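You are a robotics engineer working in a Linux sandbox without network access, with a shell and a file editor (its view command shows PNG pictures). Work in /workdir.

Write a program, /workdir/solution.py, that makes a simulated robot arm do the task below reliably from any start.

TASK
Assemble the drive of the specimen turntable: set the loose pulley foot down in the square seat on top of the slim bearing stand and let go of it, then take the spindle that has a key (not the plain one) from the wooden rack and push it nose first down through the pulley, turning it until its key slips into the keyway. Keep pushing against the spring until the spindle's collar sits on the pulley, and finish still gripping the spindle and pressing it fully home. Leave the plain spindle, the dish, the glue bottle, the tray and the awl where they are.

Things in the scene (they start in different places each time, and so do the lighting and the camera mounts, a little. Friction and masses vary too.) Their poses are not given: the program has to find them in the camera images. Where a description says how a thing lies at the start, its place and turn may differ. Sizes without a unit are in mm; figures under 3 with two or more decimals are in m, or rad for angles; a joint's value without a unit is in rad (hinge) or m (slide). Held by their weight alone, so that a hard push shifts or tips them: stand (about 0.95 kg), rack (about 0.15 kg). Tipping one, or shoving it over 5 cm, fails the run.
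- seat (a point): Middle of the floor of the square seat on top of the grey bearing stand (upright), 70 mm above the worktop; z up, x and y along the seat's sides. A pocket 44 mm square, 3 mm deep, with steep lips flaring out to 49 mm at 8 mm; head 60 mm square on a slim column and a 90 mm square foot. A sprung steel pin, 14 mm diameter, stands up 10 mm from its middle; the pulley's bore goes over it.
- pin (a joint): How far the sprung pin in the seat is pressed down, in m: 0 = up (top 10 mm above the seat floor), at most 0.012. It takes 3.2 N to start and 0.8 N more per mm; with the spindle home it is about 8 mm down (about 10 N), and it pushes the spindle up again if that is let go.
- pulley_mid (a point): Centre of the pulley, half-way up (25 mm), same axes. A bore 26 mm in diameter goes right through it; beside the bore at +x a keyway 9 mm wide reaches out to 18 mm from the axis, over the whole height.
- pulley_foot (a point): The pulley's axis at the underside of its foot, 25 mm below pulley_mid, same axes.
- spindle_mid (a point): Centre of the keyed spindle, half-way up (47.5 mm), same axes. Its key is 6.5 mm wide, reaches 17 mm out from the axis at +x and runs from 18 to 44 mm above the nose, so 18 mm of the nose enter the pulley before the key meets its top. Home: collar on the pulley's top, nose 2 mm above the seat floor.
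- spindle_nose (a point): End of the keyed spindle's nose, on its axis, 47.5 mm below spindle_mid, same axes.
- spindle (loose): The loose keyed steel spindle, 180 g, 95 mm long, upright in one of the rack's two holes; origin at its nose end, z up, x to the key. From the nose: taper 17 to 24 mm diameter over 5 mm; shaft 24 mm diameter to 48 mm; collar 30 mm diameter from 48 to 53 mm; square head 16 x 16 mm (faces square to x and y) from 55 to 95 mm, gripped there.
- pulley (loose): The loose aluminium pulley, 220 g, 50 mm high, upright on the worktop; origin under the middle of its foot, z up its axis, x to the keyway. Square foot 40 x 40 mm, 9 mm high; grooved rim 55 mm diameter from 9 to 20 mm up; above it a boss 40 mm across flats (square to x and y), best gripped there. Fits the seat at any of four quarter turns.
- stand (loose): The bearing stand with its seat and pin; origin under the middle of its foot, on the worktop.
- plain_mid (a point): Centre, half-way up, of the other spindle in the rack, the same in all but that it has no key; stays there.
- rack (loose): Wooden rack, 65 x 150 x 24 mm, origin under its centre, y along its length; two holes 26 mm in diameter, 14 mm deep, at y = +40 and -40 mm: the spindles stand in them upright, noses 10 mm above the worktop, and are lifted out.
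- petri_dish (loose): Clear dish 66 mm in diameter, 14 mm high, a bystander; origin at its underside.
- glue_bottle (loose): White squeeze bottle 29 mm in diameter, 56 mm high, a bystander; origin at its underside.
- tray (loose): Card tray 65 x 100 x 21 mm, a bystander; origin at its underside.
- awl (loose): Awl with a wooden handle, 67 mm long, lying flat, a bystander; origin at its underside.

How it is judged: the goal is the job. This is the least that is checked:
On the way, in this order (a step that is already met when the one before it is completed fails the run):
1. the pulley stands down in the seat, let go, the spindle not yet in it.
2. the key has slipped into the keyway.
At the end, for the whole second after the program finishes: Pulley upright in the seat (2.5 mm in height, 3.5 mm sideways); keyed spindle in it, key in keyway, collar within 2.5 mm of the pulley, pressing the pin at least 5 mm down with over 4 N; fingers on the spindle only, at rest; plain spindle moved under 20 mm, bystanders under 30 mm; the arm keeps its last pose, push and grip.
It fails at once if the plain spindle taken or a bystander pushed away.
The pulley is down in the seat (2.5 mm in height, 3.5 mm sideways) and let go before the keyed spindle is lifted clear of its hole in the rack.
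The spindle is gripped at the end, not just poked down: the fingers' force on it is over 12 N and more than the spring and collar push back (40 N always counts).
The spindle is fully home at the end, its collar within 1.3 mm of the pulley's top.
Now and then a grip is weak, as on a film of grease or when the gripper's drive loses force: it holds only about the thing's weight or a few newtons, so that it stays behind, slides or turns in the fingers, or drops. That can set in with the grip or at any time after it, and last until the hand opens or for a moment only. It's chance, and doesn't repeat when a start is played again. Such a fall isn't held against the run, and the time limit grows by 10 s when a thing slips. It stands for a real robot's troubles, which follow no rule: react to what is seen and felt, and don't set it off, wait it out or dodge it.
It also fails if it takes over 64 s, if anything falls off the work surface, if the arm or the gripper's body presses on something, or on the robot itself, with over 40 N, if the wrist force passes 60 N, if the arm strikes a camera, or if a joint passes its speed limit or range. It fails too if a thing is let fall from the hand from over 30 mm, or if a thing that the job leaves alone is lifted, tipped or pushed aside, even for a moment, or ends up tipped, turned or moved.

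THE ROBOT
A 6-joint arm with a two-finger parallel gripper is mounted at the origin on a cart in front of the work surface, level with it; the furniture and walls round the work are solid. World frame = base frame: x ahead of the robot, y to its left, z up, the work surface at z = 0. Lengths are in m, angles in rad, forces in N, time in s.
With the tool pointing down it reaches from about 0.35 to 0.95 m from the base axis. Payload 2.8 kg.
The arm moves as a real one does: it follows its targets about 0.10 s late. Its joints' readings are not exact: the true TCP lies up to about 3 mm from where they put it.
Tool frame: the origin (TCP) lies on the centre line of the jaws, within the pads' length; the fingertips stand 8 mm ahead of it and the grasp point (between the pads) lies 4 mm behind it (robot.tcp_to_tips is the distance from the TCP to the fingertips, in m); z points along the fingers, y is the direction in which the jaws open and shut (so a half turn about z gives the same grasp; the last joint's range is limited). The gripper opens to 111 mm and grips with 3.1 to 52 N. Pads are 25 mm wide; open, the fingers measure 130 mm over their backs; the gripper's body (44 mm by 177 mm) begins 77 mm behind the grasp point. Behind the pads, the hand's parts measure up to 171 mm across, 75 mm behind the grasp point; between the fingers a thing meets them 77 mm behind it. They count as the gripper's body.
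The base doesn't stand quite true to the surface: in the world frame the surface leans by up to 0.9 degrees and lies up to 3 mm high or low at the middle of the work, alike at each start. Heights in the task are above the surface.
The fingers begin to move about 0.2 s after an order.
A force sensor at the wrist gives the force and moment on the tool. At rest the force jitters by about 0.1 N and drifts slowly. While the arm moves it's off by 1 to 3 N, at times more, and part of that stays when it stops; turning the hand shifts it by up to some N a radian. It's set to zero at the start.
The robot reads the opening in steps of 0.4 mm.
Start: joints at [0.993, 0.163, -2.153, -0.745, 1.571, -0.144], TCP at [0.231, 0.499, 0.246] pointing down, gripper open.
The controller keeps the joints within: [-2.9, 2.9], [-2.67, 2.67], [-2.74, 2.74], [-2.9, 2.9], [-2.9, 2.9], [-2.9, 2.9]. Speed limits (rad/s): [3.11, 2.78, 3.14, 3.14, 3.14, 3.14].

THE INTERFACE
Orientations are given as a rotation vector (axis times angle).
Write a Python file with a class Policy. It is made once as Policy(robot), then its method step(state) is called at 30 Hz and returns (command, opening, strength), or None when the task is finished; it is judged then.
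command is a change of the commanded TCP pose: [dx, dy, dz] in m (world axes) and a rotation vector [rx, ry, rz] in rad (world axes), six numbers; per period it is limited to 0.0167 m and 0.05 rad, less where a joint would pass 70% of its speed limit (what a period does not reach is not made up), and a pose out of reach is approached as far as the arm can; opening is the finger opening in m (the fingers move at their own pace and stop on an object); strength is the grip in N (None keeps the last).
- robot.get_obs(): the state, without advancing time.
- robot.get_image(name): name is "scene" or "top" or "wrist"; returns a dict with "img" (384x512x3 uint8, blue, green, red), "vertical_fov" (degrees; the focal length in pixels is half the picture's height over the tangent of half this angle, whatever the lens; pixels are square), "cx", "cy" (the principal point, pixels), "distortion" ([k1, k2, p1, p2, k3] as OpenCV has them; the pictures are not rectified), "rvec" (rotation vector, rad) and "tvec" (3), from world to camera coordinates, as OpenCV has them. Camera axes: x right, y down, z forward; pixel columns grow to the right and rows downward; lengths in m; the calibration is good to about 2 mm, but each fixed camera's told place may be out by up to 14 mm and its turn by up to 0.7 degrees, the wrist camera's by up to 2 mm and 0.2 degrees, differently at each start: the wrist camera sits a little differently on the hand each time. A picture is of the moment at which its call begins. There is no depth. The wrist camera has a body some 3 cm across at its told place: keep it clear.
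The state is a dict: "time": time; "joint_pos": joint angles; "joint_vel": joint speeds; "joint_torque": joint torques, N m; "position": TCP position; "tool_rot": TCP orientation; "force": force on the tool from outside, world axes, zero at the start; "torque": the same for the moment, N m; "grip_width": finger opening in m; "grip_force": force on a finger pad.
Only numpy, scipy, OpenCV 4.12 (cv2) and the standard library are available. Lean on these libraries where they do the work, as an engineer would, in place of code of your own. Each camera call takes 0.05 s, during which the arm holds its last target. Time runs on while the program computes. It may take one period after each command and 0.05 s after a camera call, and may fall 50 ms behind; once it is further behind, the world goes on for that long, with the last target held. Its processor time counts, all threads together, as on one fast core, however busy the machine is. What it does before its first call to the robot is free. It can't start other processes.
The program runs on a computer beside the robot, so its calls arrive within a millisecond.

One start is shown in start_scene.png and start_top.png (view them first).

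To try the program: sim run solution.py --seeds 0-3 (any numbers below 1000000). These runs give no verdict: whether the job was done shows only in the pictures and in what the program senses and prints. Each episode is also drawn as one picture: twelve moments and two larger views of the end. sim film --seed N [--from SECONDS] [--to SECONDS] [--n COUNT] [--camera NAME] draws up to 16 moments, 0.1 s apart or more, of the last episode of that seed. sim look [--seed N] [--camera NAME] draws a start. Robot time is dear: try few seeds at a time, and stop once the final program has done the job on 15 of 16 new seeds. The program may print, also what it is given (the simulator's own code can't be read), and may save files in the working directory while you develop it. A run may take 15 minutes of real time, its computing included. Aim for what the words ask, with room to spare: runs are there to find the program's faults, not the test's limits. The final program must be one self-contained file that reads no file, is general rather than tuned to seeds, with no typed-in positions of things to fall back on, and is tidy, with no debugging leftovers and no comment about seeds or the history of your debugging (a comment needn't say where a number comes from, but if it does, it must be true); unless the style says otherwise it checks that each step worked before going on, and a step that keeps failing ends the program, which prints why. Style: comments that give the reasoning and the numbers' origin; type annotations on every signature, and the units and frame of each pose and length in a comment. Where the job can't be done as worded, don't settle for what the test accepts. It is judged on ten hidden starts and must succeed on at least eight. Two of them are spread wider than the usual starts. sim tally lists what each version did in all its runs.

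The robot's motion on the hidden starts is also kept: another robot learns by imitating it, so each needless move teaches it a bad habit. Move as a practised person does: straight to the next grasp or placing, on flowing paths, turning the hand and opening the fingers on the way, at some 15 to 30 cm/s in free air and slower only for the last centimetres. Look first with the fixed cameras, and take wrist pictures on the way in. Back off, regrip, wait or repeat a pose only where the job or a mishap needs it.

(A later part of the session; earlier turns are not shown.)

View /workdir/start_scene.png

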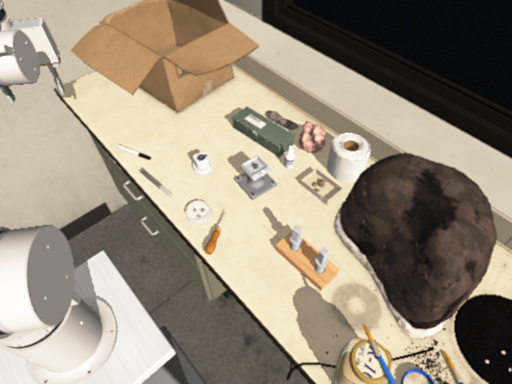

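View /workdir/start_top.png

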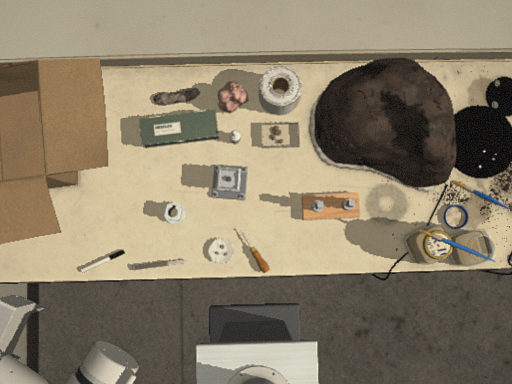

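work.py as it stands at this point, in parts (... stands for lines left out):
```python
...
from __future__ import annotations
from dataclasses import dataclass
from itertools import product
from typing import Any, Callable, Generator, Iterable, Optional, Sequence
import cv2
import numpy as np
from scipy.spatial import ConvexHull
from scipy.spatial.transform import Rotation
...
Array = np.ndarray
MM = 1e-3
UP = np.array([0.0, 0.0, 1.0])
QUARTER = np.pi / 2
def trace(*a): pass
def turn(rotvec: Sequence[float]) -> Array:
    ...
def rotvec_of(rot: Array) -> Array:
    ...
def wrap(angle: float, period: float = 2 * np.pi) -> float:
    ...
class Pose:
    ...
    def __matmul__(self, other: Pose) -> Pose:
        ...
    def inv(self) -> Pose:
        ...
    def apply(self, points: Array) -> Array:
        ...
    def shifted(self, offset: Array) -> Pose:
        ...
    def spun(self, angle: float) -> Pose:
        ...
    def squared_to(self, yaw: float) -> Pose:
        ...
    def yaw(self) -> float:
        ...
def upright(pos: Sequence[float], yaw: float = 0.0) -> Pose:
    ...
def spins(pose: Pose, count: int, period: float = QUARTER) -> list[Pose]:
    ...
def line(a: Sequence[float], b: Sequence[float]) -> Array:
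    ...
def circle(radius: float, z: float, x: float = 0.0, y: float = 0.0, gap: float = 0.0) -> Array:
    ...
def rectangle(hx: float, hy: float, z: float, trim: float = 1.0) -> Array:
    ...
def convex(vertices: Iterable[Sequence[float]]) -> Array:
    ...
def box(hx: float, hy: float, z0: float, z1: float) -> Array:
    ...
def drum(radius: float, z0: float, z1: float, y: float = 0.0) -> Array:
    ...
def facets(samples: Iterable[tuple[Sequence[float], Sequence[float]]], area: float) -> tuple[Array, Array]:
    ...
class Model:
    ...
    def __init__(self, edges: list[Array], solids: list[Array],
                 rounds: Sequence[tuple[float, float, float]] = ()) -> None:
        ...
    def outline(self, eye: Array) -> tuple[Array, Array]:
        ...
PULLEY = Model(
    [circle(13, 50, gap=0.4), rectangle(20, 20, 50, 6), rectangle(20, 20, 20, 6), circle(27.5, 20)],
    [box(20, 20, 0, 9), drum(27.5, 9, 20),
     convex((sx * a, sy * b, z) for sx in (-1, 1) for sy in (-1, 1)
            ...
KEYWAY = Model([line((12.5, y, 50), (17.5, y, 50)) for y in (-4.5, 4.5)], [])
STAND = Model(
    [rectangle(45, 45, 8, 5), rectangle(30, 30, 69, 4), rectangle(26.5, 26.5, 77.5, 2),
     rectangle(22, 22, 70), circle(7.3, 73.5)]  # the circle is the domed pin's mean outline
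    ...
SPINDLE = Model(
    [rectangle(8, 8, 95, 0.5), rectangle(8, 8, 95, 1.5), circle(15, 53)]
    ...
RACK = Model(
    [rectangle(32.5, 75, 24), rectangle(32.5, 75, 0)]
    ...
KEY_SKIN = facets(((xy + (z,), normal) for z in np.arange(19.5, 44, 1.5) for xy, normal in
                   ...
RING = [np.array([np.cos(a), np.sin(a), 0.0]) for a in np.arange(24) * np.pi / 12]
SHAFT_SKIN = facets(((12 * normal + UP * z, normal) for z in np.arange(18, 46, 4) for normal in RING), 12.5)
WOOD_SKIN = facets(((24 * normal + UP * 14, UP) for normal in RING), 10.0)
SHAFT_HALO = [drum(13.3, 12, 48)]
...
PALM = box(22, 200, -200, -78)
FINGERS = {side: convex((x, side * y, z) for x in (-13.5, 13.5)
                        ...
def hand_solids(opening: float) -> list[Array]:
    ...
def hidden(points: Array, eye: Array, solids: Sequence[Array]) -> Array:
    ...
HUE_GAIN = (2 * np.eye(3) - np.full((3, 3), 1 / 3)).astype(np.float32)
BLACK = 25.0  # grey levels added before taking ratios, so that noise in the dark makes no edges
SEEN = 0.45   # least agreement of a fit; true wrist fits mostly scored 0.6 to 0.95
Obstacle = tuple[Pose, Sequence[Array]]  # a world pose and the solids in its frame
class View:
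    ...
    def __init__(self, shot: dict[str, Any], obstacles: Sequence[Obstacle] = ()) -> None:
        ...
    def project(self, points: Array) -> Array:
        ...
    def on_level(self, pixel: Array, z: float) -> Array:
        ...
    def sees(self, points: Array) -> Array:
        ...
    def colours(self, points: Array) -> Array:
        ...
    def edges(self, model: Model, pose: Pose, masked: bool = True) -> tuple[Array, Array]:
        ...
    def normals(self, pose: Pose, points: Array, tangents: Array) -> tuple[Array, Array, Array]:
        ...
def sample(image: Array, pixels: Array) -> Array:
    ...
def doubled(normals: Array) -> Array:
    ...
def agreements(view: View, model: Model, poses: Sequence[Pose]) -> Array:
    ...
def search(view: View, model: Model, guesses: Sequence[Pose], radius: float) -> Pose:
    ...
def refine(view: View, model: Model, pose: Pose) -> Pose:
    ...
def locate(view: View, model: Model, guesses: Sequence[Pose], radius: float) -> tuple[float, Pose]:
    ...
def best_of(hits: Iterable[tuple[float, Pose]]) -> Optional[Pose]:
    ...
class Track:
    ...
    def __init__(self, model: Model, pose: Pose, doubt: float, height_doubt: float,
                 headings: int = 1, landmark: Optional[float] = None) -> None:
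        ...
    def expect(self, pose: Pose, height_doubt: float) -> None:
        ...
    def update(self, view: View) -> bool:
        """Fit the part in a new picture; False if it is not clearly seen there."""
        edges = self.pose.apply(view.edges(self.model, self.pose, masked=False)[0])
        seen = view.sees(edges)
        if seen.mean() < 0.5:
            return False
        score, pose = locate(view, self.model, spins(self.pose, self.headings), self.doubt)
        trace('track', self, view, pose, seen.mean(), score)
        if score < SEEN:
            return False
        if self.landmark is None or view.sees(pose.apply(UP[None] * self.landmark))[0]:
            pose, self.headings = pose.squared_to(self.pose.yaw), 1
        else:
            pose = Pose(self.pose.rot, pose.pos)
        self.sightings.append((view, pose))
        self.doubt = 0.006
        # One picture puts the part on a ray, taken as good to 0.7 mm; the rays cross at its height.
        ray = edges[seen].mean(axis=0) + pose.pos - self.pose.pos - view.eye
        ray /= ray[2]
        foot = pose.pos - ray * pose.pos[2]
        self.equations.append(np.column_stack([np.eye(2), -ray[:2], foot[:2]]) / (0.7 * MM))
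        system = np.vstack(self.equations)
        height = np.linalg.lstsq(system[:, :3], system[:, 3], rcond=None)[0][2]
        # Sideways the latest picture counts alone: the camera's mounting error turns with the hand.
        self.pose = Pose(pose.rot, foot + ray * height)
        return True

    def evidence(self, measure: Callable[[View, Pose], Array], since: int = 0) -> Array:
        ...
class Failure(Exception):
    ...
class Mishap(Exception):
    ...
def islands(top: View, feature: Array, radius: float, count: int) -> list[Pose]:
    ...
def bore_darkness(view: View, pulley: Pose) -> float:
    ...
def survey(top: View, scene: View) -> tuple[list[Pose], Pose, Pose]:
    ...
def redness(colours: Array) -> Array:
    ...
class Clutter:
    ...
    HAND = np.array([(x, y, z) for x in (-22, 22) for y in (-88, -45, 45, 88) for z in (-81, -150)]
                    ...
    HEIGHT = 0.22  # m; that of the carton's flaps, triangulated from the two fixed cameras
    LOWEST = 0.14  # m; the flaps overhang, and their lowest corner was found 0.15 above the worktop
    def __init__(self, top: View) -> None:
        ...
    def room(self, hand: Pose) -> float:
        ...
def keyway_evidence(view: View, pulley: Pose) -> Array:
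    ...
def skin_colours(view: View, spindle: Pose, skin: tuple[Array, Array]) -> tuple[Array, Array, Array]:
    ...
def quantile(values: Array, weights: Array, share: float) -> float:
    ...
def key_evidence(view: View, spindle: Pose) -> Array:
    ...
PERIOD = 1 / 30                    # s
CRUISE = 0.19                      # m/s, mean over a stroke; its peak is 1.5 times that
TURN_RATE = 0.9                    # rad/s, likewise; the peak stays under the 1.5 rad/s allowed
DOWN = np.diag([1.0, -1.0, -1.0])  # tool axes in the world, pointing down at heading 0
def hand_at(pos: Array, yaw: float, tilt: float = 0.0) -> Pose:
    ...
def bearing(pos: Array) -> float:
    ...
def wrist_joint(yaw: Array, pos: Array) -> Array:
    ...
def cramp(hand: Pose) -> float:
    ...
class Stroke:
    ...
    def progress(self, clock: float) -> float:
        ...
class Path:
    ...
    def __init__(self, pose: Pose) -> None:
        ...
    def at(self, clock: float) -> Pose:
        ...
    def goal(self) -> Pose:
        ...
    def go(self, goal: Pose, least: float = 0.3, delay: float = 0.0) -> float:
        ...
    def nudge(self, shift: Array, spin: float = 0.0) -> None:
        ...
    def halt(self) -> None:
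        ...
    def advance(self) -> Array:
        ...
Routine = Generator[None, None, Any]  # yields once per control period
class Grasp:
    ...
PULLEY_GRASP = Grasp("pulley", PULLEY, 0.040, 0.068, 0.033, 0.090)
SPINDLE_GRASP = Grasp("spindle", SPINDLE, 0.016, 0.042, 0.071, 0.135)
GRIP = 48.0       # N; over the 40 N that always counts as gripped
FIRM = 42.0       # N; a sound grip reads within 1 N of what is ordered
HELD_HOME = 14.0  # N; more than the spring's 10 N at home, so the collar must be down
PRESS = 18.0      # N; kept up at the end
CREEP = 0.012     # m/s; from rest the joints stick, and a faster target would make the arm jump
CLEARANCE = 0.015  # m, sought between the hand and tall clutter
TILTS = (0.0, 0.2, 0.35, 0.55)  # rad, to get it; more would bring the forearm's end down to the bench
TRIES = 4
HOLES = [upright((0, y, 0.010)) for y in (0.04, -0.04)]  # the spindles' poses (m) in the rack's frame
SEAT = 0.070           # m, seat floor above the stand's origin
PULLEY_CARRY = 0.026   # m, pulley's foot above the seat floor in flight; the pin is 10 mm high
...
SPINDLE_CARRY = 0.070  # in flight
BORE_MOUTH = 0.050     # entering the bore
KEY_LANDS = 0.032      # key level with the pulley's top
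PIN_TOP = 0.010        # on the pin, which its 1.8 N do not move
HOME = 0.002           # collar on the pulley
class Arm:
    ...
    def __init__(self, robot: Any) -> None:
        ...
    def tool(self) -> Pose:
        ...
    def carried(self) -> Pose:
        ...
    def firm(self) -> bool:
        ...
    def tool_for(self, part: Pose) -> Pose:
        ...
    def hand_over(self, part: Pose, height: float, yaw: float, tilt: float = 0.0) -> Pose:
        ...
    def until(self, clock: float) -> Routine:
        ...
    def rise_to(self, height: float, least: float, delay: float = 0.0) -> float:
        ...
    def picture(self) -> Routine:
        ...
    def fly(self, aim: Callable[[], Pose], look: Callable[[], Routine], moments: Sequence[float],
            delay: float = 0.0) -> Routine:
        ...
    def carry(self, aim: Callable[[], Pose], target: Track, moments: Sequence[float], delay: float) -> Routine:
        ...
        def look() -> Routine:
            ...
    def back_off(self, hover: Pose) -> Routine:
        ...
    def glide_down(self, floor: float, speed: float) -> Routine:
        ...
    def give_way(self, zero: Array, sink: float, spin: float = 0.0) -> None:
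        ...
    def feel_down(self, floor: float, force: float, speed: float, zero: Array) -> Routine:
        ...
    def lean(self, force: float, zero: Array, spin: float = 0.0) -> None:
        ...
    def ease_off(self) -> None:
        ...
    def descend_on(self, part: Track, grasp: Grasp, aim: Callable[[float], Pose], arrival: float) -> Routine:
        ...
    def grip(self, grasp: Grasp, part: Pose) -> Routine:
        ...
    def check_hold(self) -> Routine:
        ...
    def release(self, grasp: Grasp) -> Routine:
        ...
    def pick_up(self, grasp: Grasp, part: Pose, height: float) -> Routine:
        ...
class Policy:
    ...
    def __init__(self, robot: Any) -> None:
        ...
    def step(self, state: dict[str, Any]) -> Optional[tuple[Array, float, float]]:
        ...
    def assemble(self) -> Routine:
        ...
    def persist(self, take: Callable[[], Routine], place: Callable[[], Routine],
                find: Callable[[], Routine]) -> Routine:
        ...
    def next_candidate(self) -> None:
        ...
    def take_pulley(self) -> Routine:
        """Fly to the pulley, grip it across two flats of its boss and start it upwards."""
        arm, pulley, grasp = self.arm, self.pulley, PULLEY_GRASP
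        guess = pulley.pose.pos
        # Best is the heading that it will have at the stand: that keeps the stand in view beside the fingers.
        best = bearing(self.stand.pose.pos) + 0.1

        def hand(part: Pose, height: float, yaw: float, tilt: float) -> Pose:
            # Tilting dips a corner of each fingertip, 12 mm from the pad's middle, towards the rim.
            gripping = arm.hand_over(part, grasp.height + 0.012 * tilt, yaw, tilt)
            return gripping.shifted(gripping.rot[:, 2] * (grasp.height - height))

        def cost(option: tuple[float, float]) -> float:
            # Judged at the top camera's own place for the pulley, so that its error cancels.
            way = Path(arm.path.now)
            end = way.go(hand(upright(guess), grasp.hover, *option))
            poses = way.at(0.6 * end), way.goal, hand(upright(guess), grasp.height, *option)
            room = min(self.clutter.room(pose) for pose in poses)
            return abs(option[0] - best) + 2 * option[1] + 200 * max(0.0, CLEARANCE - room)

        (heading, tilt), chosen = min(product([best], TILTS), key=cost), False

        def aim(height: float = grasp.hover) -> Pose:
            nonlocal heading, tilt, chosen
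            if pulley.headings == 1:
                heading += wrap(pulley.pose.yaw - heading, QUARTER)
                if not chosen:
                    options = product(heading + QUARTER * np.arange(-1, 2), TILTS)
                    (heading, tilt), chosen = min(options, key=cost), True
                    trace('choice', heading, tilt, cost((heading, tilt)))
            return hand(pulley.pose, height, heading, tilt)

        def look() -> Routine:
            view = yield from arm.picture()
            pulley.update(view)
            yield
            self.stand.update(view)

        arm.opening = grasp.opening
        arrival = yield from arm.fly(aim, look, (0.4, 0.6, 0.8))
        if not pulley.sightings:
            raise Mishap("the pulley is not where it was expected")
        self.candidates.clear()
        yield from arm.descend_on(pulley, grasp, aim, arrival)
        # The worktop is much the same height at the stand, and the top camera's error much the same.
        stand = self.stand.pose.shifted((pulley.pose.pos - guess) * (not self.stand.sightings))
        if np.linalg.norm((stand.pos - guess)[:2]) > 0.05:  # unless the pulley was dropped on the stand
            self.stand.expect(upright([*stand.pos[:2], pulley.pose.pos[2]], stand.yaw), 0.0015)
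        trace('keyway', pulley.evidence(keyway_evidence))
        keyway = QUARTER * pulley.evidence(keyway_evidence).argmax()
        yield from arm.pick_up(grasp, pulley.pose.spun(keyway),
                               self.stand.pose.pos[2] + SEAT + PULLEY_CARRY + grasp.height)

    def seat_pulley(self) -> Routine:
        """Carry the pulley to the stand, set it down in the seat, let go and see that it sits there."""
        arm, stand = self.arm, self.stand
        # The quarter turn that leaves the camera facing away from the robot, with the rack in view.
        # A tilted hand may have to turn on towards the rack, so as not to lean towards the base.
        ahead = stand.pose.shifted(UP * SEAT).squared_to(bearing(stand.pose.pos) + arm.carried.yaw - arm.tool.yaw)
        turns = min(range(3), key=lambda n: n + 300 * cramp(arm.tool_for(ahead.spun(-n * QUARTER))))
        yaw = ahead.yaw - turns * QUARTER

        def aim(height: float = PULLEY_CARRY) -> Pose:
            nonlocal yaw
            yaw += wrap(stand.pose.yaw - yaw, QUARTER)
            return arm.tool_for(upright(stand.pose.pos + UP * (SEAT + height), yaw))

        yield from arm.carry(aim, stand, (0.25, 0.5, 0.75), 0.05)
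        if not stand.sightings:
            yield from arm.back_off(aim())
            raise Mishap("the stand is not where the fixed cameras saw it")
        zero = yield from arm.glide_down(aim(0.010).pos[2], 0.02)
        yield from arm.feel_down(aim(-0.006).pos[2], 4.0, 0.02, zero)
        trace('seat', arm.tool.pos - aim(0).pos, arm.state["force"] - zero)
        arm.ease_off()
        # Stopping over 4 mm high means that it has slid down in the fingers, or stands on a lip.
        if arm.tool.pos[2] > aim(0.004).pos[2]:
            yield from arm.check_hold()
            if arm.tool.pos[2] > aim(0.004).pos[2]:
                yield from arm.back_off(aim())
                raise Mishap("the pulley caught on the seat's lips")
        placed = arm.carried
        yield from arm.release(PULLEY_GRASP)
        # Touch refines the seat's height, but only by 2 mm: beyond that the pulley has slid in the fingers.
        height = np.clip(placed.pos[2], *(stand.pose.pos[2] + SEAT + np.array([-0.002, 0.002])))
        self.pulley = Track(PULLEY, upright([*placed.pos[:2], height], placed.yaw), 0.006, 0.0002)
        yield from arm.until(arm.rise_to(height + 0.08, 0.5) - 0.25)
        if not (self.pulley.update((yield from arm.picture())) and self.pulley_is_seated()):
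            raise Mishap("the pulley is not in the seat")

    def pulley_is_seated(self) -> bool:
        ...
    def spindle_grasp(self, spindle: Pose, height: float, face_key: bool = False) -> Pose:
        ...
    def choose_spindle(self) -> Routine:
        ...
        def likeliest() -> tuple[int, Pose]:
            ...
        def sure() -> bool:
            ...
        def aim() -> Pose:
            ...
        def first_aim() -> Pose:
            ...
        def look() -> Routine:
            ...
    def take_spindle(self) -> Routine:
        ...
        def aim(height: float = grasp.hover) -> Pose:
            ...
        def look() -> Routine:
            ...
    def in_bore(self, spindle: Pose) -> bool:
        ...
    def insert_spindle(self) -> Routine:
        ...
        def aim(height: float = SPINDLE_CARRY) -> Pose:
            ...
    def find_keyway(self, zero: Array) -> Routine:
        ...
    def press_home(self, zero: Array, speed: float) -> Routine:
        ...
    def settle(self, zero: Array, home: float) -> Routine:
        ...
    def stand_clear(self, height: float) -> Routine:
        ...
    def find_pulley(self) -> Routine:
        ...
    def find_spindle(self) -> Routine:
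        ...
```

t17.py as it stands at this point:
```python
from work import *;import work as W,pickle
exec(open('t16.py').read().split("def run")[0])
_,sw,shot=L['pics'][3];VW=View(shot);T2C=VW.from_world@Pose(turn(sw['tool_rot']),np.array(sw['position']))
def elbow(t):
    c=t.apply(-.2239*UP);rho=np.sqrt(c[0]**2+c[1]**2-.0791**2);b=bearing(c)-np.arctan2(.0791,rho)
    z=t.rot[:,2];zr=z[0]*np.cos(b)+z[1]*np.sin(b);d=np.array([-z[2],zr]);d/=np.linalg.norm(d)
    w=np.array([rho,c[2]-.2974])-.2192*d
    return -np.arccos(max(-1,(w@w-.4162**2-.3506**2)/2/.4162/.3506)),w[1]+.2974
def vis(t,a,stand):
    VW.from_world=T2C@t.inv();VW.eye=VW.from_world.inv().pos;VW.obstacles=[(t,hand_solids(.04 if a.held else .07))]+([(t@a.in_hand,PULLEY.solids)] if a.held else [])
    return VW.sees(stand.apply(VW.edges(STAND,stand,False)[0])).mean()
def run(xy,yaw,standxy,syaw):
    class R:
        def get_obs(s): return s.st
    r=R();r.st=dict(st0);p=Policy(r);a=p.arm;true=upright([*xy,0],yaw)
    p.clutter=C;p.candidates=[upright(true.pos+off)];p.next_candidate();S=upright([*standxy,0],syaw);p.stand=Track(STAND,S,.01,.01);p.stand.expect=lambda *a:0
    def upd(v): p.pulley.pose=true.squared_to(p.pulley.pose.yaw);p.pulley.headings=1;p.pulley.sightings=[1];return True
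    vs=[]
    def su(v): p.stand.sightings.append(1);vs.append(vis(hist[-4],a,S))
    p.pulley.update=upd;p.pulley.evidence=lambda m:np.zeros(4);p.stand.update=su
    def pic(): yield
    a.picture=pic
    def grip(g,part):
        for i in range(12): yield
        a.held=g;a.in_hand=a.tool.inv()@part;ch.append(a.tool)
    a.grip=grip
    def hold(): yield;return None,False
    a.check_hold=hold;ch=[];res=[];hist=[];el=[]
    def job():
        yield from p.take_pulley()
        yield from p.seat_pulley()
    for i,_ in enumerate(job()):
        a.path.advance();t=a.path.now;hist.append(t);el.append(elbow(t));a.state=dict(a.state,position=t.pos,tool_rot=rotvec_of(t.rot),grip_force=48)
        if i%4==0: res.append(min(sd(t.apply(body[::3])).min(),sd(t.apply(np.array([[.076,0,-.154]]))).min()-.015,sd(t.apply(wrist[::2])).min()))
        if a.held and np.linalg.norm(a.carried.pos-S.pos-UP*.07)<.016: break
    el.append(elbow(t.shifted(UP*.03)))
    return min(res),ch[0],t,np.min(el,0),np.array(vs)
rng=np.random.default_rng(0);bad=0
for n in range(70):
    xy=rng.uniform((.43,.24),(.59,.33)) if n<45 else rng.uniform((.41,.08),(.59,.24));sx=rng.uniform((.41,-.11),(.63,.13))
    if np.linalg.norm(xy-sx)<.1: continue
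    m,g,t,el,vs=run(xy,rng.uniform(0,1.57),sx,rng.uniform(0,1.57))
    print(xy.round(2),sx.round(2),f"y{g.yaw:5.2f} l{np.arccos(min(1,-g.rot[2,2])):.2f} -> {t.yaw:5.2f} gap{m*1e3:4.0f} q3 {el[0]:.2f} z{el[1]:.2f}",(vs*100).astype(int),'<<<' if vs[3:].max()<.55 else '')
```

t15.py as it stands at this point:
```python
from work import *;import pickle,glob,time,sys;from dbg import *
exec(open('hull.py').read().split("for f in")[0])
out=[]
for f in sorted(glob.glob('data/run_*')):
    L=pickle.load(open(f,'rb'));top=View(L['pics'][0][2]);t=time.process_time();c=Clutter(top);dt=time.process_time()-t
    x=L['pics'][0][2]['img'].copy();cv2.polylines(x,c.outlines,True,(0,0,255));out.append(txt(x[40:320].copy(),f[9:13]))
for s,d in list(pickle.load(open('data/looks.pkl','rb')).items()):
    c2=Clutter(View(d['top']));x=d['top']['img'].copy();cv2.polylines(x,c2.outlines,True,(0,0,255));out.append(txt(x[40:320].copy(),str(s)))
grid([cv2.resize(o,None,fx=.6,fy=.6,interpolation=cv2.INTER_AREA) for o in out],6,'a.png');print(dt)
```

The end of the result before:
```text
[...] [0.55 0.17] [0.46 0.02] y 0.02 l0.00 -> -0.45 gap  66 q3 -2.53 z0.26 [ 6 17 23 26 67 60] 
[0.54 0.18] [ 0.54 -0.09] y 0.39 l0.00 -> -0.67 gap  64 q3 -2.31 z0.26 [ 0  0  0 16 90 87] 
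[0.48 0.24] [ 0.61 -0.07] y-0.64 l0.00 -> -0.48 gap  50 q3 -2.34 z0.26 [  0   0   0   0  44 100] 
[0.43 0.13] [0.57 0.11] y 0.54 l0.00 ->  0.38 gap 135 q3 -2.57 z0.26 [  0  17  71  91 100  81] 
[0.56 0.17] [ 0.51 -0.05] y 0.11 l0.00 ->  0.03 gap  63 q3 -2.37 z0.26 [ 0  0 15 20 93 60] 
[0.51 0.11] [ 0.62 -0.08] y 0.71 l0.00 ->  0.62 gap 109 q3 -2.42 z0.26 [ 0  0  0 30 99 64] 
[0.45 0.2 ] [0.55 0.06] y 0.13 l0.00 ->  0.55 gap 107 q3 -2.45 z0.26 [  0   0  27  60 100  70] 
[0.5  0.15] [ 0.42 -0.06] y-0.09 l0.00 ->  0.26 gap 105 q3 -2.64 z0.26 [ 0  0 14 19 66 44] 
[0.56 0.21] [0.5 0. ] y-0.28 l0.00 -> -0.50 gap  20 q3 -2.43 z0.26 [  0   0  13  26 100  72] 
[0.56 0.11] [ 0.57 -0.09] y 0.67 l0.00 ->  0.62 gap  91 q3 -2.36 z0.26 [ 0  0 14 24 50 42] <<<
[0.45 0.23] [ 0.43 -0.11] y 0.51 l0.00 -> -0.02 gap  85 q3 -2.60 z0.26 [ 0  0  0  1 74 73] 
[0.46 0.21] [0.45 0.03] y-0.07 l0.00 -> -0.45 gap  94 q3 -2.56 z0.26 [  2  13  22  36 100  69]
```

```bash
cd /workdir && python - <<'E'
s=open('work.py').read()
old=s[s.index("        # The quarter turn that leaves the camera facing away"):s.index("        turns = min(range(3)")]
s=s.replace(old,'''        # The quarter turn that has the camera facing about 0.45 rad right of straight out, which is the
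        # way to the stand and on to the rack. A tilted hand sees less below itself and so turns further,
        # and further still if it would lean too near the base.
        facing = bearing(stand.pose.pos) - 0.45 - 1.5 * np.arcsin(arm.tool.rot[2, 0])
        ahead = stand.pose.shifted(UP * SEAT).squared_to(facing + arm.carried.yaw - arm.tool.yaw)
''')
s=s.replace("        ahead = stand.pose.shifted(UP * SEAT).squared_to(facing + arm.carried.yaw - arm.tool.yaw)\n","        ahead = stand.pose.shifted(UP * SEAT).squared_to(facing + arm.carried.yaw - arm.tool.yaw)\n")
s=s.replace("stand, (0.25, 0.5, 0.75), 0.05)","stand, (0.35, 0.58, 0.8), 0.05)")
s=s.replace('''        # Best is the heading that it will have at the stand: that keeps the stand in view beside the fingers.
        best = bearing(self.stand.pose.pos) + 0.1''','''        # Best is a heading near the one it will have at the stand, so that little turning is left.
        best = bearing(self.stand.pose.pos) - 0.1''')
open('work.py','w').write(s)
E
sed -i "s/(vs\*100).astype(int),/(vs*100).astype(int),len(H0),/; s/    return min(res)/    H0[:]=hist\n    return min(res)/; s/^rng=/H0=[];rng=/; s/max()<.55/max()<.62/" t17.py; python t17.py
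```

```text
[ 1.39761095e-02  2.28002141e-02 -6.93889390e-17]
[0.53 0.26] [ 0.42 -0.11] y-0.29 l0.35 -> -1.71 gap  24 q3 -2.63 z0.19 [  0   0   0  13 100  75] 162 
[0.53 0.31] [0.53 0.11] y 1.28 l0.35 ->  0.00 gap  30 q3 -2.49 z0.20 [ 2 14  0  0 41 34] 149 <<<
[0.57 0.24] [ 0.57 -0.07] y-0.22 l0.35 -> -0.72 gap  24 q3 -2.39 z0.18 [  0   0   0  38 100  62] 158 
[0.48 0.28] [ 0.42 -0.08] y-0.52 l0.00 -> -0.55 gap  25 q3 -2.64 z0.26 [ 0  0  0  2 88 79] 153 
[0.53 0.27] [0.63 0.13] y 1.08 l0.20 -> -0.55 gap  26 q3 -2.34 z0.22 [  0   0  18 100  97  62] 156 
[0.54 0.28] [0.44 0.06] y 0.82 l0.20 -> -1.08 gap  17 q3 -2.62 z0.22 [ 5  0  0 10 69 54] 166 
[0.51 0.32] [ 0.62 -0.02] y 0.90 l0.35 -> -1.07 gap  31 q3 -2.42 z0.18 [  0   0   0  18 100  72] 164 
[0.53 0.27] [0.5 0.1] y 0.36 l0.20 -> -0.59 gap  36 q3 -2.49 z0.21 [10 21 25 52 74 56] 137 
[0.44 0.31] [ 0.58 -0.05] y-0.19 l0.20 -> -1.48 gap  36 q3 -2.44 z0.22 [ 0  0  0  8 63 87] 153 
[0.48 0.25] [0.51 0.08] y 0.36 l0.00 ->  0.08 gap  47 q3 -2.37 z0.26 [ 0 10 27 84 84 61] 132 
[0.49 0.26] [0.43 0.03] y 0.47 l0.00 -> -0.52 gap  33 q3 -2.61 z0.26 [ 0  9  6 28 92 64] 141 
[0.46 0.32] [ 0.49 -0.08] y 0.99 l0.20 -> -1.69 gap  35 q3 -2.57 z0.22 [  0   0   0   1 100  87] 194 
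[0.5  0.33] [ 0.52 -0.01] y 0.97 l0.35 -> -1.58 gap  32 q3 -2.51 z0.18 [  0   0   0  15 100  69] 186 
[0.58 0.28] [0.58 0.01] y 0.83 l0.35 -> -0.34 gap  13 q3 -2.38 z0.18 [ 0  0  0 10 74 46] 148 
[0.5  0.31] [0.57 0.11] y 0.18 l0.20 -> -0.43 gap  30 q3 -2.34 z0.21 [  0   0  16  68 100  63] 131 
[0.58 0.33] [0.41 0.1 ] y 1.54 l0.55 -> -1.64 gap   8 q3 -2.58 z0.20 [ 0  0  0  0 27 34] 220 <<<
[0.45 0.33] [0.61 0.09] y 0.75 l0.20 -> -1.21 gap  38 q3 -2.41 z0.21 [  0   0   0  44 100  76] 155 
[0.56 0.32] [0.47 0.02] y 0.70 l0.55 -> -1.68 gap  28 q3 -2.52 z0.12 [ 0  0  0 14 98 47] 179 
[0.44 0.31] [ 0.55 -0.1 ] y-0.44 l0.00 ->  0.03 gap  31 q3 -2.41 z0.26 [ 0  0  0  0 72 84] 157 
[0.55 0.29] [ 0.61 -0.09] y 1.32 l0.35 -> -1.47 gap  28 q3 -2.37 z0.21 [  0   0   0   3 100  74] 212 
[0.49 0.28] [0.62 0.02] y 0.41 l0.00 -> -1.19 gap  26 q3 -2.28 z0.26 [ 0  0  0 34 91 87] 150 
[0.57 0.26] [ 0.44 -0.04] y 0.92 l0.20 -> -0.70 gap  13 q3 -2.70 z0.22 [ 0  0  0  0 51 60] 162 <<<
[0.56 0.29] [ 0.47 -0.01] y 1.28 l0.35 -> -0.59 gap  20 q3 -2.66 z0.21 [ 0  0  0  0 34 42] 176 <<<
[0.58 0.27] [0.53 0.03] y 1.33 l0.35 -> -1.34 gap  19 q3 -2.41 z0.21 [ 0  0  0  0 79 52] 204 
[0.5  0.32] [0.42 0.09] y 0.65 l0.35 -> -1.84 gap  39 q3 -2.56 z0.17 [ 2  0  0 46 96 58] 176 
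[0.43 0.27] [0.43 0.05] y 0.43 l0.00 -> -0.47 gap  65 q3 -2.62 z0.26 [  2   3  13  62 100  64] 132 
[0.58 0.25] [ 0.6 -0.1] y 0.60 l0.20 -> -0.90 gap  33 q3 -2.38 z0.21 [  0   0   0  18 100  73] 161 
[0.51 0.33] [ 0.58 -0.04] y 0.42 l0.35 -> -1.79 gap  26 q3 -2.41 z0.17 [  0   0   0  26 100  75] 166 
[0.57 0.29] [0.49 0.13] y 0.50 l0.35 -> -1.28 gap  16 q3 -2.42 z0.17 [13 15  0 35 58 45] 164 <<<
[0.57 0.31] [0.56 0.12] y 1.45 l0.55 -> -0.40 gap  25 q3 -2.41 z0.19 [ 0 12  0  0 19 21] 174 <<<
[0.57 0.26] [0.44 0.05] y 1.12 l0.35 -> -1.31 gap  35 q3 -2.60 z0.20 [ 1  0  0  0 55 46] 188 <<<
[0.49 0.32] [0.53 0.03] y 0.30 l0.20 -> -0.74 gap  19 q3 -2.43 z0.21 [  0   0   0  26 100  69] 139 
[0.51 0.25] [0.63 0.03] y 0.01 l0.00 -> -0.36 gap  34 q3 -2.27 z0.26 [  0   0   0  58 100  79] 145 
[0.59 0.29] [ 0.48 -0.06] y 1.06 l0.55 -> -1.26 gap  33 q3 -2.58 z0.15 [ 0  0  0  0 84 47] 189 
[0.52 0.29] [ 0.62 -0.09] y 0.78 l0.35 -> -0.40 gap  40 q3 -2.42 z0.18 [ 0  0  0  0 88 63] 161 
[0.46 0.27] [0.42 0.06] y 0.14 l0.00 -> -0.95 gap  57 q3 -2.62 z0.26 [  5  13  17  71 100  72] 134 
[0.57 0.28] [0.61 0.07] y 1.44 l0.35 -> -1.37 gap  20 q3 -2.39 z0.22 [ 0  0  1 37 88 52] 209 
[0.44 0.25] [0.6  0.04] y-0.79 l0.00 ->  0.26 gap  70 q3 -2.41 z0.26 [  0   0   0  10 100  73] 144 
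[0.54 0.27] [0.57 0.  ] y 0.80 l0.20 -> -0.33 gap  24 q3 -2.37 z0.22 [ 0  0  0 20 96 58] 146 
[0.44 0.29] [0.45 0.08] y 0.77 l0.00 -> -0.02 gap  36 q3 -2.53 z0.26 [ 9 13 13 35 74 63] 128 
[0.46 0.33] [0.59 0.01] y-0.29 l0.55 -> -0.62 gap  30 q3 -2.49 z0.16 [  0   0   0  93 100  61] 148 
[0.53 0.32] [0.42 0.09] y 0.60 l0.55 -> -1.06 gap  45 q3 -2.67 z0.12 [ 0  0  0  1 61 34] 151 <<<
[0.59 0.31] [ 0.52 -0.01] y 1.38 l0.55 -> -1.43 gap  16 q3 -2.46 z0.18 [ 0  0  0  0 83 42] 211 
[0.54 0.31] [ 0.59 -0.03] y 1.25 l0.55 -> -1.22 gap  46 q3 -2.43 z0.16 [  0   0   0   0 100  47] 195 
[0.49 0.28] [ 0.53 -0.08] y 0.64 l0.00 ->  0.00 gap  19 q3 -2.37 z0.26 [ 0  0  0 13 95 71] 154 
[0.54 0.22] [0.44 0.06] y-0.28 l0.00 -> -0.03 gap  28 q3 -2.58 z0.26 [ 7 23 29 49 60 47] 144 <<<
[0.5 0.2] [0.61 0.  ] y-0.21 l0.00 -> -0.47 gap  68 q3 -2.35 z0.26 [  0   0   7  51 100  81] 145 
[0.46 0.2 ] [ 0.54 -0.09] y-0.96 l0.00 ->  0.12 gap  81 q3 -2.42 z0.26 [  0   0   0  15 100  72] 156 
[0.5  0.15] [0.5  0.03] y 0.19 l0.00 -> -0.10 gap 107 q3 -2.42 z0.26 [ 0 15 60 88 74 60] 144 
[0.53 0.21] [0.61 0.03] y 0.06 l0.00 -> -0.45 gap  50 q3 -2.29 z0.26 [  0   0  12  70 100  72] 145 
[0.51 0.21] [0.53 0.09] y-0.01 l0.00 -> -1.02 gap  60 q3 -2.32 z0.26 [  0  22  57 100  99  71] 144 
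[0.44 0.14] [ 0.58 -0.  ] y-0.65 l0.00 ->  0.20 gap 132 q3 -2.54 z0.26 [  0   0   0  41 100  76] 143 
[0.51 0.16] [ 0.61 -0.09] y-0.48 l0.00 -> -1.06 gap  82 q3 -2.38 z0.26 [ 0  0  0 23 88 91] 156 
[0.44 0.19] [ 0.49 -0.03] y-0.09 l0.00 -> -1.26 gap 117 q3 -2.50 z0.26 [  0   0   0  75 100  85] 144 
[0.55 0.17] [0.46 0.02] y 0.02 l0.00 -> -0.45 gap  65 q3 -2.53 z0.26 [ 7 19 22 47 65 54] 148 
[0.54 0.18] [ 0.54 -0.09] y 0.39 l0.00 -> -0.67 gap  66 q3 -2.31 z0.26 [  0   0   0  35 100  75] 158 
[0.48 0.24] [ 0.61 -0.07] y-0.64 l0.00 -> -0.48 gap  49 q3 -2.34 z0.26 [ 0  0  0  0 75 87] 154 
[0.43 0.13] [0.57 0.11] y 0.54 l0.00 ->  0.38 gap 134 q3 -2.57 z0.26 [  0  17  72 100 100  71] 141 
[0.56 0.17] [ 0.51 -0.05] y 0.11 l0.00 ->  0.03 gap  61 q3 -2.37 z0.26 [ 0  0 14 66 81 53] 155 
[0.51 0.11] [ 0.62 -0.08] y-0.86 l0.00 -> -0.95 gap 102 q3 -2.42 z0.26 [  0   0   0  19 100  86] 156 
[0.45 0.2 ] [0.55 0.06] y 0.13 l0.00 -> -1.02 gap 108 q3 -2.45 z0.26 [  0   0  27  99 100  78] 143 
[0.5  0.15] [ 0.42 -0.06] y-0.09 l0.00 -> -1.32 gap 103 q3 -2.64 z0.26 [  0   0  15  61 100  75] 156 
[0.56 0.21] [0.5 0. ] y-0.28 l0.00 -> -0.50 gap  19 q3 -2.43 z0.26 [  0   0  12  50 100  65] 151 
[0.56 0.11] [ 0.57 -0.09] y-0.90 l0.00 -> -0.95 gap  79 q3 -2.36 z0.26 [  0   0   9  57 100  80] 158 
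[0.45 0.23] [ 0.43 -0.11] y-1.06 l0.00 -> -0.02 gap  74 q3 -2.60 z0.26 [ 0  0  0 13 97 69] 159 
[0.46 0.21] [0.45 0.03] y-0.07 l0.00 -> -0.45 gap  94 q3 -2.56 z0.26 [ 0  5 21 69 98 63] 134
```

```bash
cd /workdir && cat > t18.py <<'E'
from work import *;import pickle,glob
rng=np.random.default_rng(1);rows=[]
for f in sorted(glob.glob('data/run_*')):
    L=pickle.load(open(f,'rb'));F=L['fits']
    S=[x for x in F if x[1]=='STAND' and x[5]>.6]
    if not S: continue
    stand=Pose(S[-1][3],S[-1][4]);held={x[2]:Pose(x[3],x[4]) for x in F if x[0]=='hold' and x[1]=='PULLEY'}
    for i,(n,st,d) in enumerate(L['pics'][:max(held,default=0)+1]):
        if n!='wrist':continue
        t=Pose(turn(st['tool_rot']),np.array(st['position']));v=View(d,[(t,hand_solids(st['grip_width']))]+([(held[i],PULLEY.solids)] if i in held else []))
        fr=v.sees(stand.apply(v.edges(STAND,stand,False)[0])).mean()
        if .2<fr<.55:
            r=[]
            for k in range(5):
                g=stand.shifted(np.append(rng.uniform(-.012,.012,2),0)).spun(rng.uniform(-.06,.06))
                sc,p=locate(v,STAND,[g],.035);r.append((round(sc,2),round(np.linalg.norm(p.pos-stand.pos)*1e3,1)))
            rows.append((round(fr,2),f[9:13],i,i in held,' '.join(f'{a}/{b}' for a,b in r)))
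for r in sorted(rows):print(*r)
E
python t18.py
```

```text
0.2 91c0 5 False 0.1/43.4 0.1/41.3 0.1/41.5 0.11/44.4 0.07/29.2
0.21 1c01 4 False 0.78/0.7 0.78/0.8 0.78/0.7 0.79/0.8 0.78/0.7
0.21 5717 7 True 0.03/29.9 0.14/41.0 0.09/28.8 0.1/32.2 0.14/33.0
0.22 175a 3 False 0.9/1.5 0.9/1.5 0.91/1.5 0.9/1.5 0.9/1.5
0.23 ff5d 5 False 0.12/34.2 0.11/34.9 0.13/33.9 0.12/32.7 0.14/50.1
0.24 2715 3 False 0.8/0.4 0.8/0.4 0.79/0.6 0.8/0.3 0.69/6.6
0.24 3773 5 False 0.9/0.7 0.91/0.9 0.86/0.4 0.78/3.3 0.91/0.8
0.24 fa88 5 False 0.44/7.6 0.46/7.8 0.47/0.7 0.43/7.5 0.48/1.1
0.26 35f2 4 False 0.9/0.4 0.9/0.4 0.82/3.2 0.9/0.4 0.9/0.3
0.28 1c01 5 False 0.56/3.8 0.79/1.2 0.84/1.4 0.54/3.9 0.85/1.3
0.28 cdda 5 False 0.65/5.3 0.79/4.3 0.79/4.4 0.79/4.3 0.79/4.3
0.28 ff5d 3 False 0.19/16.1 0.16/25.3 0.16/24.8 0.18/18.2 0.19/16.5
0.29 3773 9 True 0.74/1.8 0.79/3.3 0.85/2.6 0.85/1.8 0.82/3.0
0.31 5717 5 False 0.4/16.2 0.32/14.1 0.4/16.7 0.38/15.5 0.4/16.7
0.31 91c0 2 False 0.23/14.6 0.27/16.1 0.26/13.9 0.27/16.6 0.27/16.5
0.31 91c0 4 False 0.1/15.0 0.08/13.4 0.05/40.0 0.09/14.9 0.04/39.6
0.31 ee2c 10 True 0.77/1.0 0.56/3.7 0.65/0.8 0.21/42.7 0.77/1.0
0.33 5717 3 False 0.34/4.2 0.35/6.6 0.36/7.1 0.35/6.6 0.33/4.5
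0.33 ff5d 4 False 0.03/28.6 0.07/35.9 0.02/44.6 0.06/31.6 0.05/29.0
0.35 35f2 5 False 0.83/0.2 0.82/0.3 0.8/2.2 0.81/0.2 0.88/0.9
0.35 dfed 7 True 0.86/0.6 0.8/3.1 0.76/3.2 0.87/0.6 0.87/0.6
0.37 afdb 8 True 0.81/3.4 0.83/0.9 0.81/0.2 0.84/0.5 0.82/1.1
0.4 175a 5 False 0.75/1.2 0.78/0.8 0.78/0.9 0.78/0.8 0.58/3.3
0.41 cdda 8 True 0.63/3.5 0.63/4.3 0.63/3.5 0.61/3.4 0.64/3.9
0.44 afdb 10 True 0.69/1.7 0.69/1.9 0.7/1.8 0.7/1.8 0.68/1.9
0.44 fa88 7 True 0.73/0.7 0.73/0.7 0.73/0.7 0.73/0.8 0.73/0.7
0.45 5717 4 False 0.14/1.6 0.13/1.4 0.14/1.5 0.15/1.7 0.09/3.9
0.5 d66f 9 True 0.86/1.8 0.9/0.9 0.9/0.9 0.9/0.9 0.9/0.9
0.54 175a 4 False 0.76/1.3 0.76/1.3 0.77/1.3 0.76/1.3 0.77/1.3
0.54 26e8 9 True 0.86/1.4 0.86/1.6 0.86/0.8 0.86/1.2 0.86/1.4
0.54 cdda 11 True 0.8/0.6 0.8/0.6 0.8/0.6 0.8/0.6 0.83/1.1
0.55 1c01 7 True 0.45/1.4 0.73/1.2 0.75/0.9 0.69/2.3 0.78/1.7
```

```bash
cd /workdir && python - <<'E'
s=open('work.py').read()
s=s.replace('''        if seen.mean() < 0.5:
            return False
        score, pose = locate(view, self.model, spins(self.pose, self.headings), self.doubt)
''','''        if seen.mean() < (0.5 if self.sightings else 0.33):  # a glimpse is better than no sighting
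            return False
        score, pose = locate(view, self.model, spins(self.pose, self.headings), self.doubt)
        if self.doubt > 0.01:  # from a rough heading the fit may settle on a neighbouring edge
            score, pose = locate(view, self.model, [pose], 0.006)
''')
open('work.py','w').write(s)
E
sed -i 's/sc,p=locate(v,STAND,\[g\],.035);/sc,p=locate(v,STAND,[g],.035);sc,p=locate(v,STAND,[p],.006);/' t18.py; python t18.py | awk '$1>=0.28'
```

```text
0.28 1c01 5 False 0.84/1.3 0.83/1.2 0.85/1.4 0.84/1.2 0.83/1.2
0.28 cdda 5 False 0.79/4.3 0.79/4.3 0.79/4.3 0.79/4.3 0.79/4.3
0.28 ff5d 3 False 0.19/16.5 0.18/23.4 0.18/19.5 0.2/14.2 0.18/16.8
0.29 3773 9 True 0.79/1.5 0.92/0.6 0.93/0.5 0.85/2.6 0.92/0.6
0.31 5717 5 False 0.4/16.7 0.4/16.6 0.4/16.6 0.4/16.5 0.4/16.7
0.31 91c0 2 False 0.27/16.9 0.26/13.8 0.26/13.8 0.27/16.7 0.26/13.9
0.31 91c0 4 False 0.1/15.3 0.07/12.1 0.1/43.1 0.09/11.2 0.09/42.9
0.31 ee2c 10 True 0.77/1.0 0.77/1.0 0.75/0.9 0.09/38.8 0.77/1.0
0.33 5717 3 False 0.33/4.4 0.39/1.1 0.35/6.7 0.35/6.7 0.33/4.5
0.33 ff5d 4 False 0.06/28.0 0.09/38.1 0.07/42.9 0.07/34.5 0.05/29.6
0.35 35f2 5 False 0.81/0.2 0.81/0.2 0.82/0.2 0.81/0.2 0.81/0.2
0.35 dfed 7 True 0.88/0.7 0.87/0.6 0.76/3.3 0.87/0.6 0.87/0.6
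0.37 afdb 8 True 0.81/3.5 0.83/0.6 0.83/0.1 0.83/0.5 0.84/0.3
0.4 175a 5 False 0.78/0.8 0.78/0.8 0.78/0.9 0.78/0.8 0.78/0.8
0.41 cdda 8 True 0.63/3.7 0.63/3.5 0.64/3.9 0.62/3.6 0.64/3.9
0.44 afdb 10 True 0.7/1.6 0.7/1.7 0.7/1.7 0.71/1.5 0.7/1.7
0.44 fa88 7 True 0.73/0.7 0.73/0.7 0.73/0.7 0.73/0.7 0.73/0.7
0.45 5717 4 False 0.14/1.6 0.14/1.5 0.14/1.6 0.14/1.6 0.09/3.9
0.5 d66f 9 True 0.9/0.9 0.9/0.9 0.9/0.9 0.9/0.9 0.9/0.9
0.54 175a 4 False 0.76/1.3 0.76/1.3 0.76/1.3 0.76/1.3 0.76/1.3
0.54 26e8 9 True 0.86/1.1 0.86/1.2 0.86/0.8 0.86/0.9 0.86/1.1
0.54 cdda 11 True 0.8/0.6 0.8/0.6 0.8/0.6 0.8/0.6 0.8/0.6
0.55 1c01 7 True 0.76/1.8 0.79/1.7 0.79/1.7 0.79/1.5 0.79/1.7
```

```bash
cd /workdir && python - <<'E'
s=open('work.py').read()
s=s.replace('''        if seen.mean() < (0.5 if self.sightings else 0.33):  # a glimpse is better than no sighting
''','''        # A glimpse is better than no sighting at all, but cannot tell an unknown heading.
        if seen.mean() < (0.5 if self.sightings or self.headings > 1 else 0.33):
''')
open('work.py','w').write(s)
E
sim run dev.py --seeds 103,106,112,118 > o1.txt; grep -v "drawn\|hold \|track [PRS][UAP]" o1.txt
```

```text
seed 103: ran (22.87 s, 0.17 s of it while the program computed)
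  peaks (forces smoothed over 0.04 s; joint_speed as a share of its limit): {'wrist_N': 19.9, 'joint_speed': 0.59}
  printed:
    log 2faf
    0.00 votes [2.96 1.61 1.37] [0.55 0.35 0.34]
    1.09 choice -0.06 0.55 1.25
    2.58 keyway [-1.24 -1.28 -1.03  6.75]
    3.08 grip PULLEY 6 [501.8 310.1  -1.4] r[ -0.   -0.  -92.2] 1 0.79
    4.91 track STAND 9 [443.6 -74.   -1.4] r[ 0.   0.  12.8] 1.00 0.82
    5.36 track STAND 10 [442.9 -74.8  -1.4] r[ 0.   0.  12.3] 0.63 0.75
    6.56 seat [ 0.0003  0.0001 -0.    ] [-0.58  1.2   8.96]
    7.12 seated [ 1.  -0.7 70. ] r[  0.    0.  177.8]
    7.72 key [[-1.21 -1.    0.    0.  ] [ 0.17 -1.   -1.72  0.  ]]
    8.04 key [[-1.92 -1.5   0.    0.  ] [ 0.54 -2.   -3.12  0.  ]]
    8.32 key [[-2.65 -1.5   0.   -0.79] [ 0.42 -2.68 -3.12  0.  ]]
    10.18 key [[-2.65 -1.5   0.   -0.79] [ 0.24 -3.53 -3.64  0.  ]]
    11.16 key [[-2.65 -1.5   0.   -0.79] [-0.   -4.39 -4.21  0.  ]]
    12.14 key [[-3.9  -1.5   0.   -1.99] [ 0.78 -5.39 -4.31  0.  ]]
    15.53 grip SPINDLE 19 [ 404.9 -325.     6.6] r[  0.    0.  -28.1] 1 0.87
    21.57 home -0.88 19.85 10
seed 106: ran (16.68 s, 0.1 s of it while the program computed)
  peaks (forces smoothed over 0.04 s; joint_speed as a share of its limit): {'wrist_N': 18.49, 'joint_speed': 0.34}
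  printed:
    log 9601
    0.00 votes [3.36 1.65 1.46] [0.68 0.44 0.38]
    1.67 choice -0.22 0.00 0.08
    2.83 keyway [ 4.55 -0.57 -0.67 -0.59]
    3.33 grip PULLEY 6 [516.9 242.5  -2.2] r[ 0.  0. 76.] 1 0.83
    4.42 track STAND 8 [557.3 -15.2  -2.2] r[ 0.   0.  -1.1] 0.35 0.85
    4.77 track STAND 9 [557.4 -14.8  -2.2] r[ 0.   0.  -1.1] 1.00 0.79
    5.05 track STAND 10 [557.2 -15.2  -2.1] r[ 0.   0.  -1.2] 0.69 0.77
    6.35 seat [ 0.0007  0.0002 -0.001 ] [-2.52  0.04 14.1 ]
    6.92 seated [ 1.4  0.1 69. ] r[ 0.   0.  89.9]
    7.52 key [[0. 0. 0. 0.] [0. 0. 0. 0.]]
    7.90 key [[-1.54  0.    2.   -1.  ] [ 0.   -1.98 -2.   -2.97]]
    9.33 grip SPINDLE 16 [ 422.2 -269.9    7.5] r[  0.    0.  -51.7] 1 0.83
    15.38 home 0.70 20.66 10
seed 112: ran (15.62 s, 0.17 s of it while the program computed)
  peaks (forces smoothed over 0.04 s; joint_speed as a share of its limit): {'wrist_N': 20.42, 'joint_speed': 0.51}
  printed:
    log 388d
    0.00 votes [3.38 1.62 1.56] [0.68 0.42 0.34]
    1.80 track STAND 3 [464.  108.2  -0. ] r[ 0.   0.  74.4] 0.72 0.81
    1.80 choice 0.79 0.00 0.63
    3.00 keyway [-0.72  4.47 -0.77 -1.34]
    3.50 grip PULLEY 6 [530.6 198.   -1.3] r[  0.    0.  135.7] 1 0.86
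    5.18 track STAND 10 [461.  105.4  -1.3] r[ 0.   0.  72.7] 0.50 0.80
    6.35 seat [0.0003 0.0006 0.0004] [-1.23 -0.07  8.93]
    6.92 seated [ 0.7 -0.4 70.4] r[ 0.   0.  -0.1]
    7.52 key [[0. 0. 0. 0.] [0. 0. 0. 0.]]
    7.90 key [[-1.45 -2.06  0.   -2.47] [ 1.2  -1.    0.    0.  ]]
    9.30 grip SPINDLE 16 [ 412.4 -177.6    8. ] r[ 0.   0.  11.7] 1 0.85
    14.32 home -0.48 19.41 14
seed 118: ran (16.42 s, 0.1 s of it while the program computed)
  peaks (forces smoothed over 0.04 s; joint_speed as a share of its limit): {'wrist_N': 18.65, 'joint_speed': 0.52}
  printed:
    log 59f9
    0.00 votes [3.04 1.56 1.41] [0.6  0.4  0.35]
    1.83 track STAND 3 [569.5 143.5   0. ] r[ 0.   0.  80.2] 0.53 0.85
    1.83 choice -0.18 0.00 0.32
    2.32 track STAND 4 [571.3 141.7  -0. ] r[ 0.   0.  80.4] 0.56 0.77
    3.13 keyway [-0.07 -0.87  5.16 -0.53]
    3.63 grip PULLEY 6 [467.6 116.6  -3.1] r[  -0.    -0.  -100.5] 1 0.76
    4.55 track STAND 8 [572.7 140.   -3.1] r[ 0.  0. 80.] 1.00 0.74
    4.77 track STAND 9 [572.8 140.2  -3.1] r[ 0.   0.  79.9] 0.97 0.78
    4.98 track STAND 10 [572.5 140.1  -3.1] r[ 0.   0.  80.2] 0.68 0.77
    6.28 seat [ 0.0009  0.0004 -0.0008] [-2.62 -0.43 14.79]
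    6.85 seated [ 0.7 -1.1 69.2] r[  -0.    -0.  -179.3]
    7.45 key [[0. 0. 0. 0.] [0. 0. 0. 0.]]
    7.90 key [[ 2.   -3.08  0.   -2.77] [-1.   -1.55  0.   -0.87]]
    9.47 grip SPINDLE 16 [454.  -61.3   6.9] r[ 0.   0.  18.7] 1 0.83
    15.12 home 0.68 21.05 10
4 run
```

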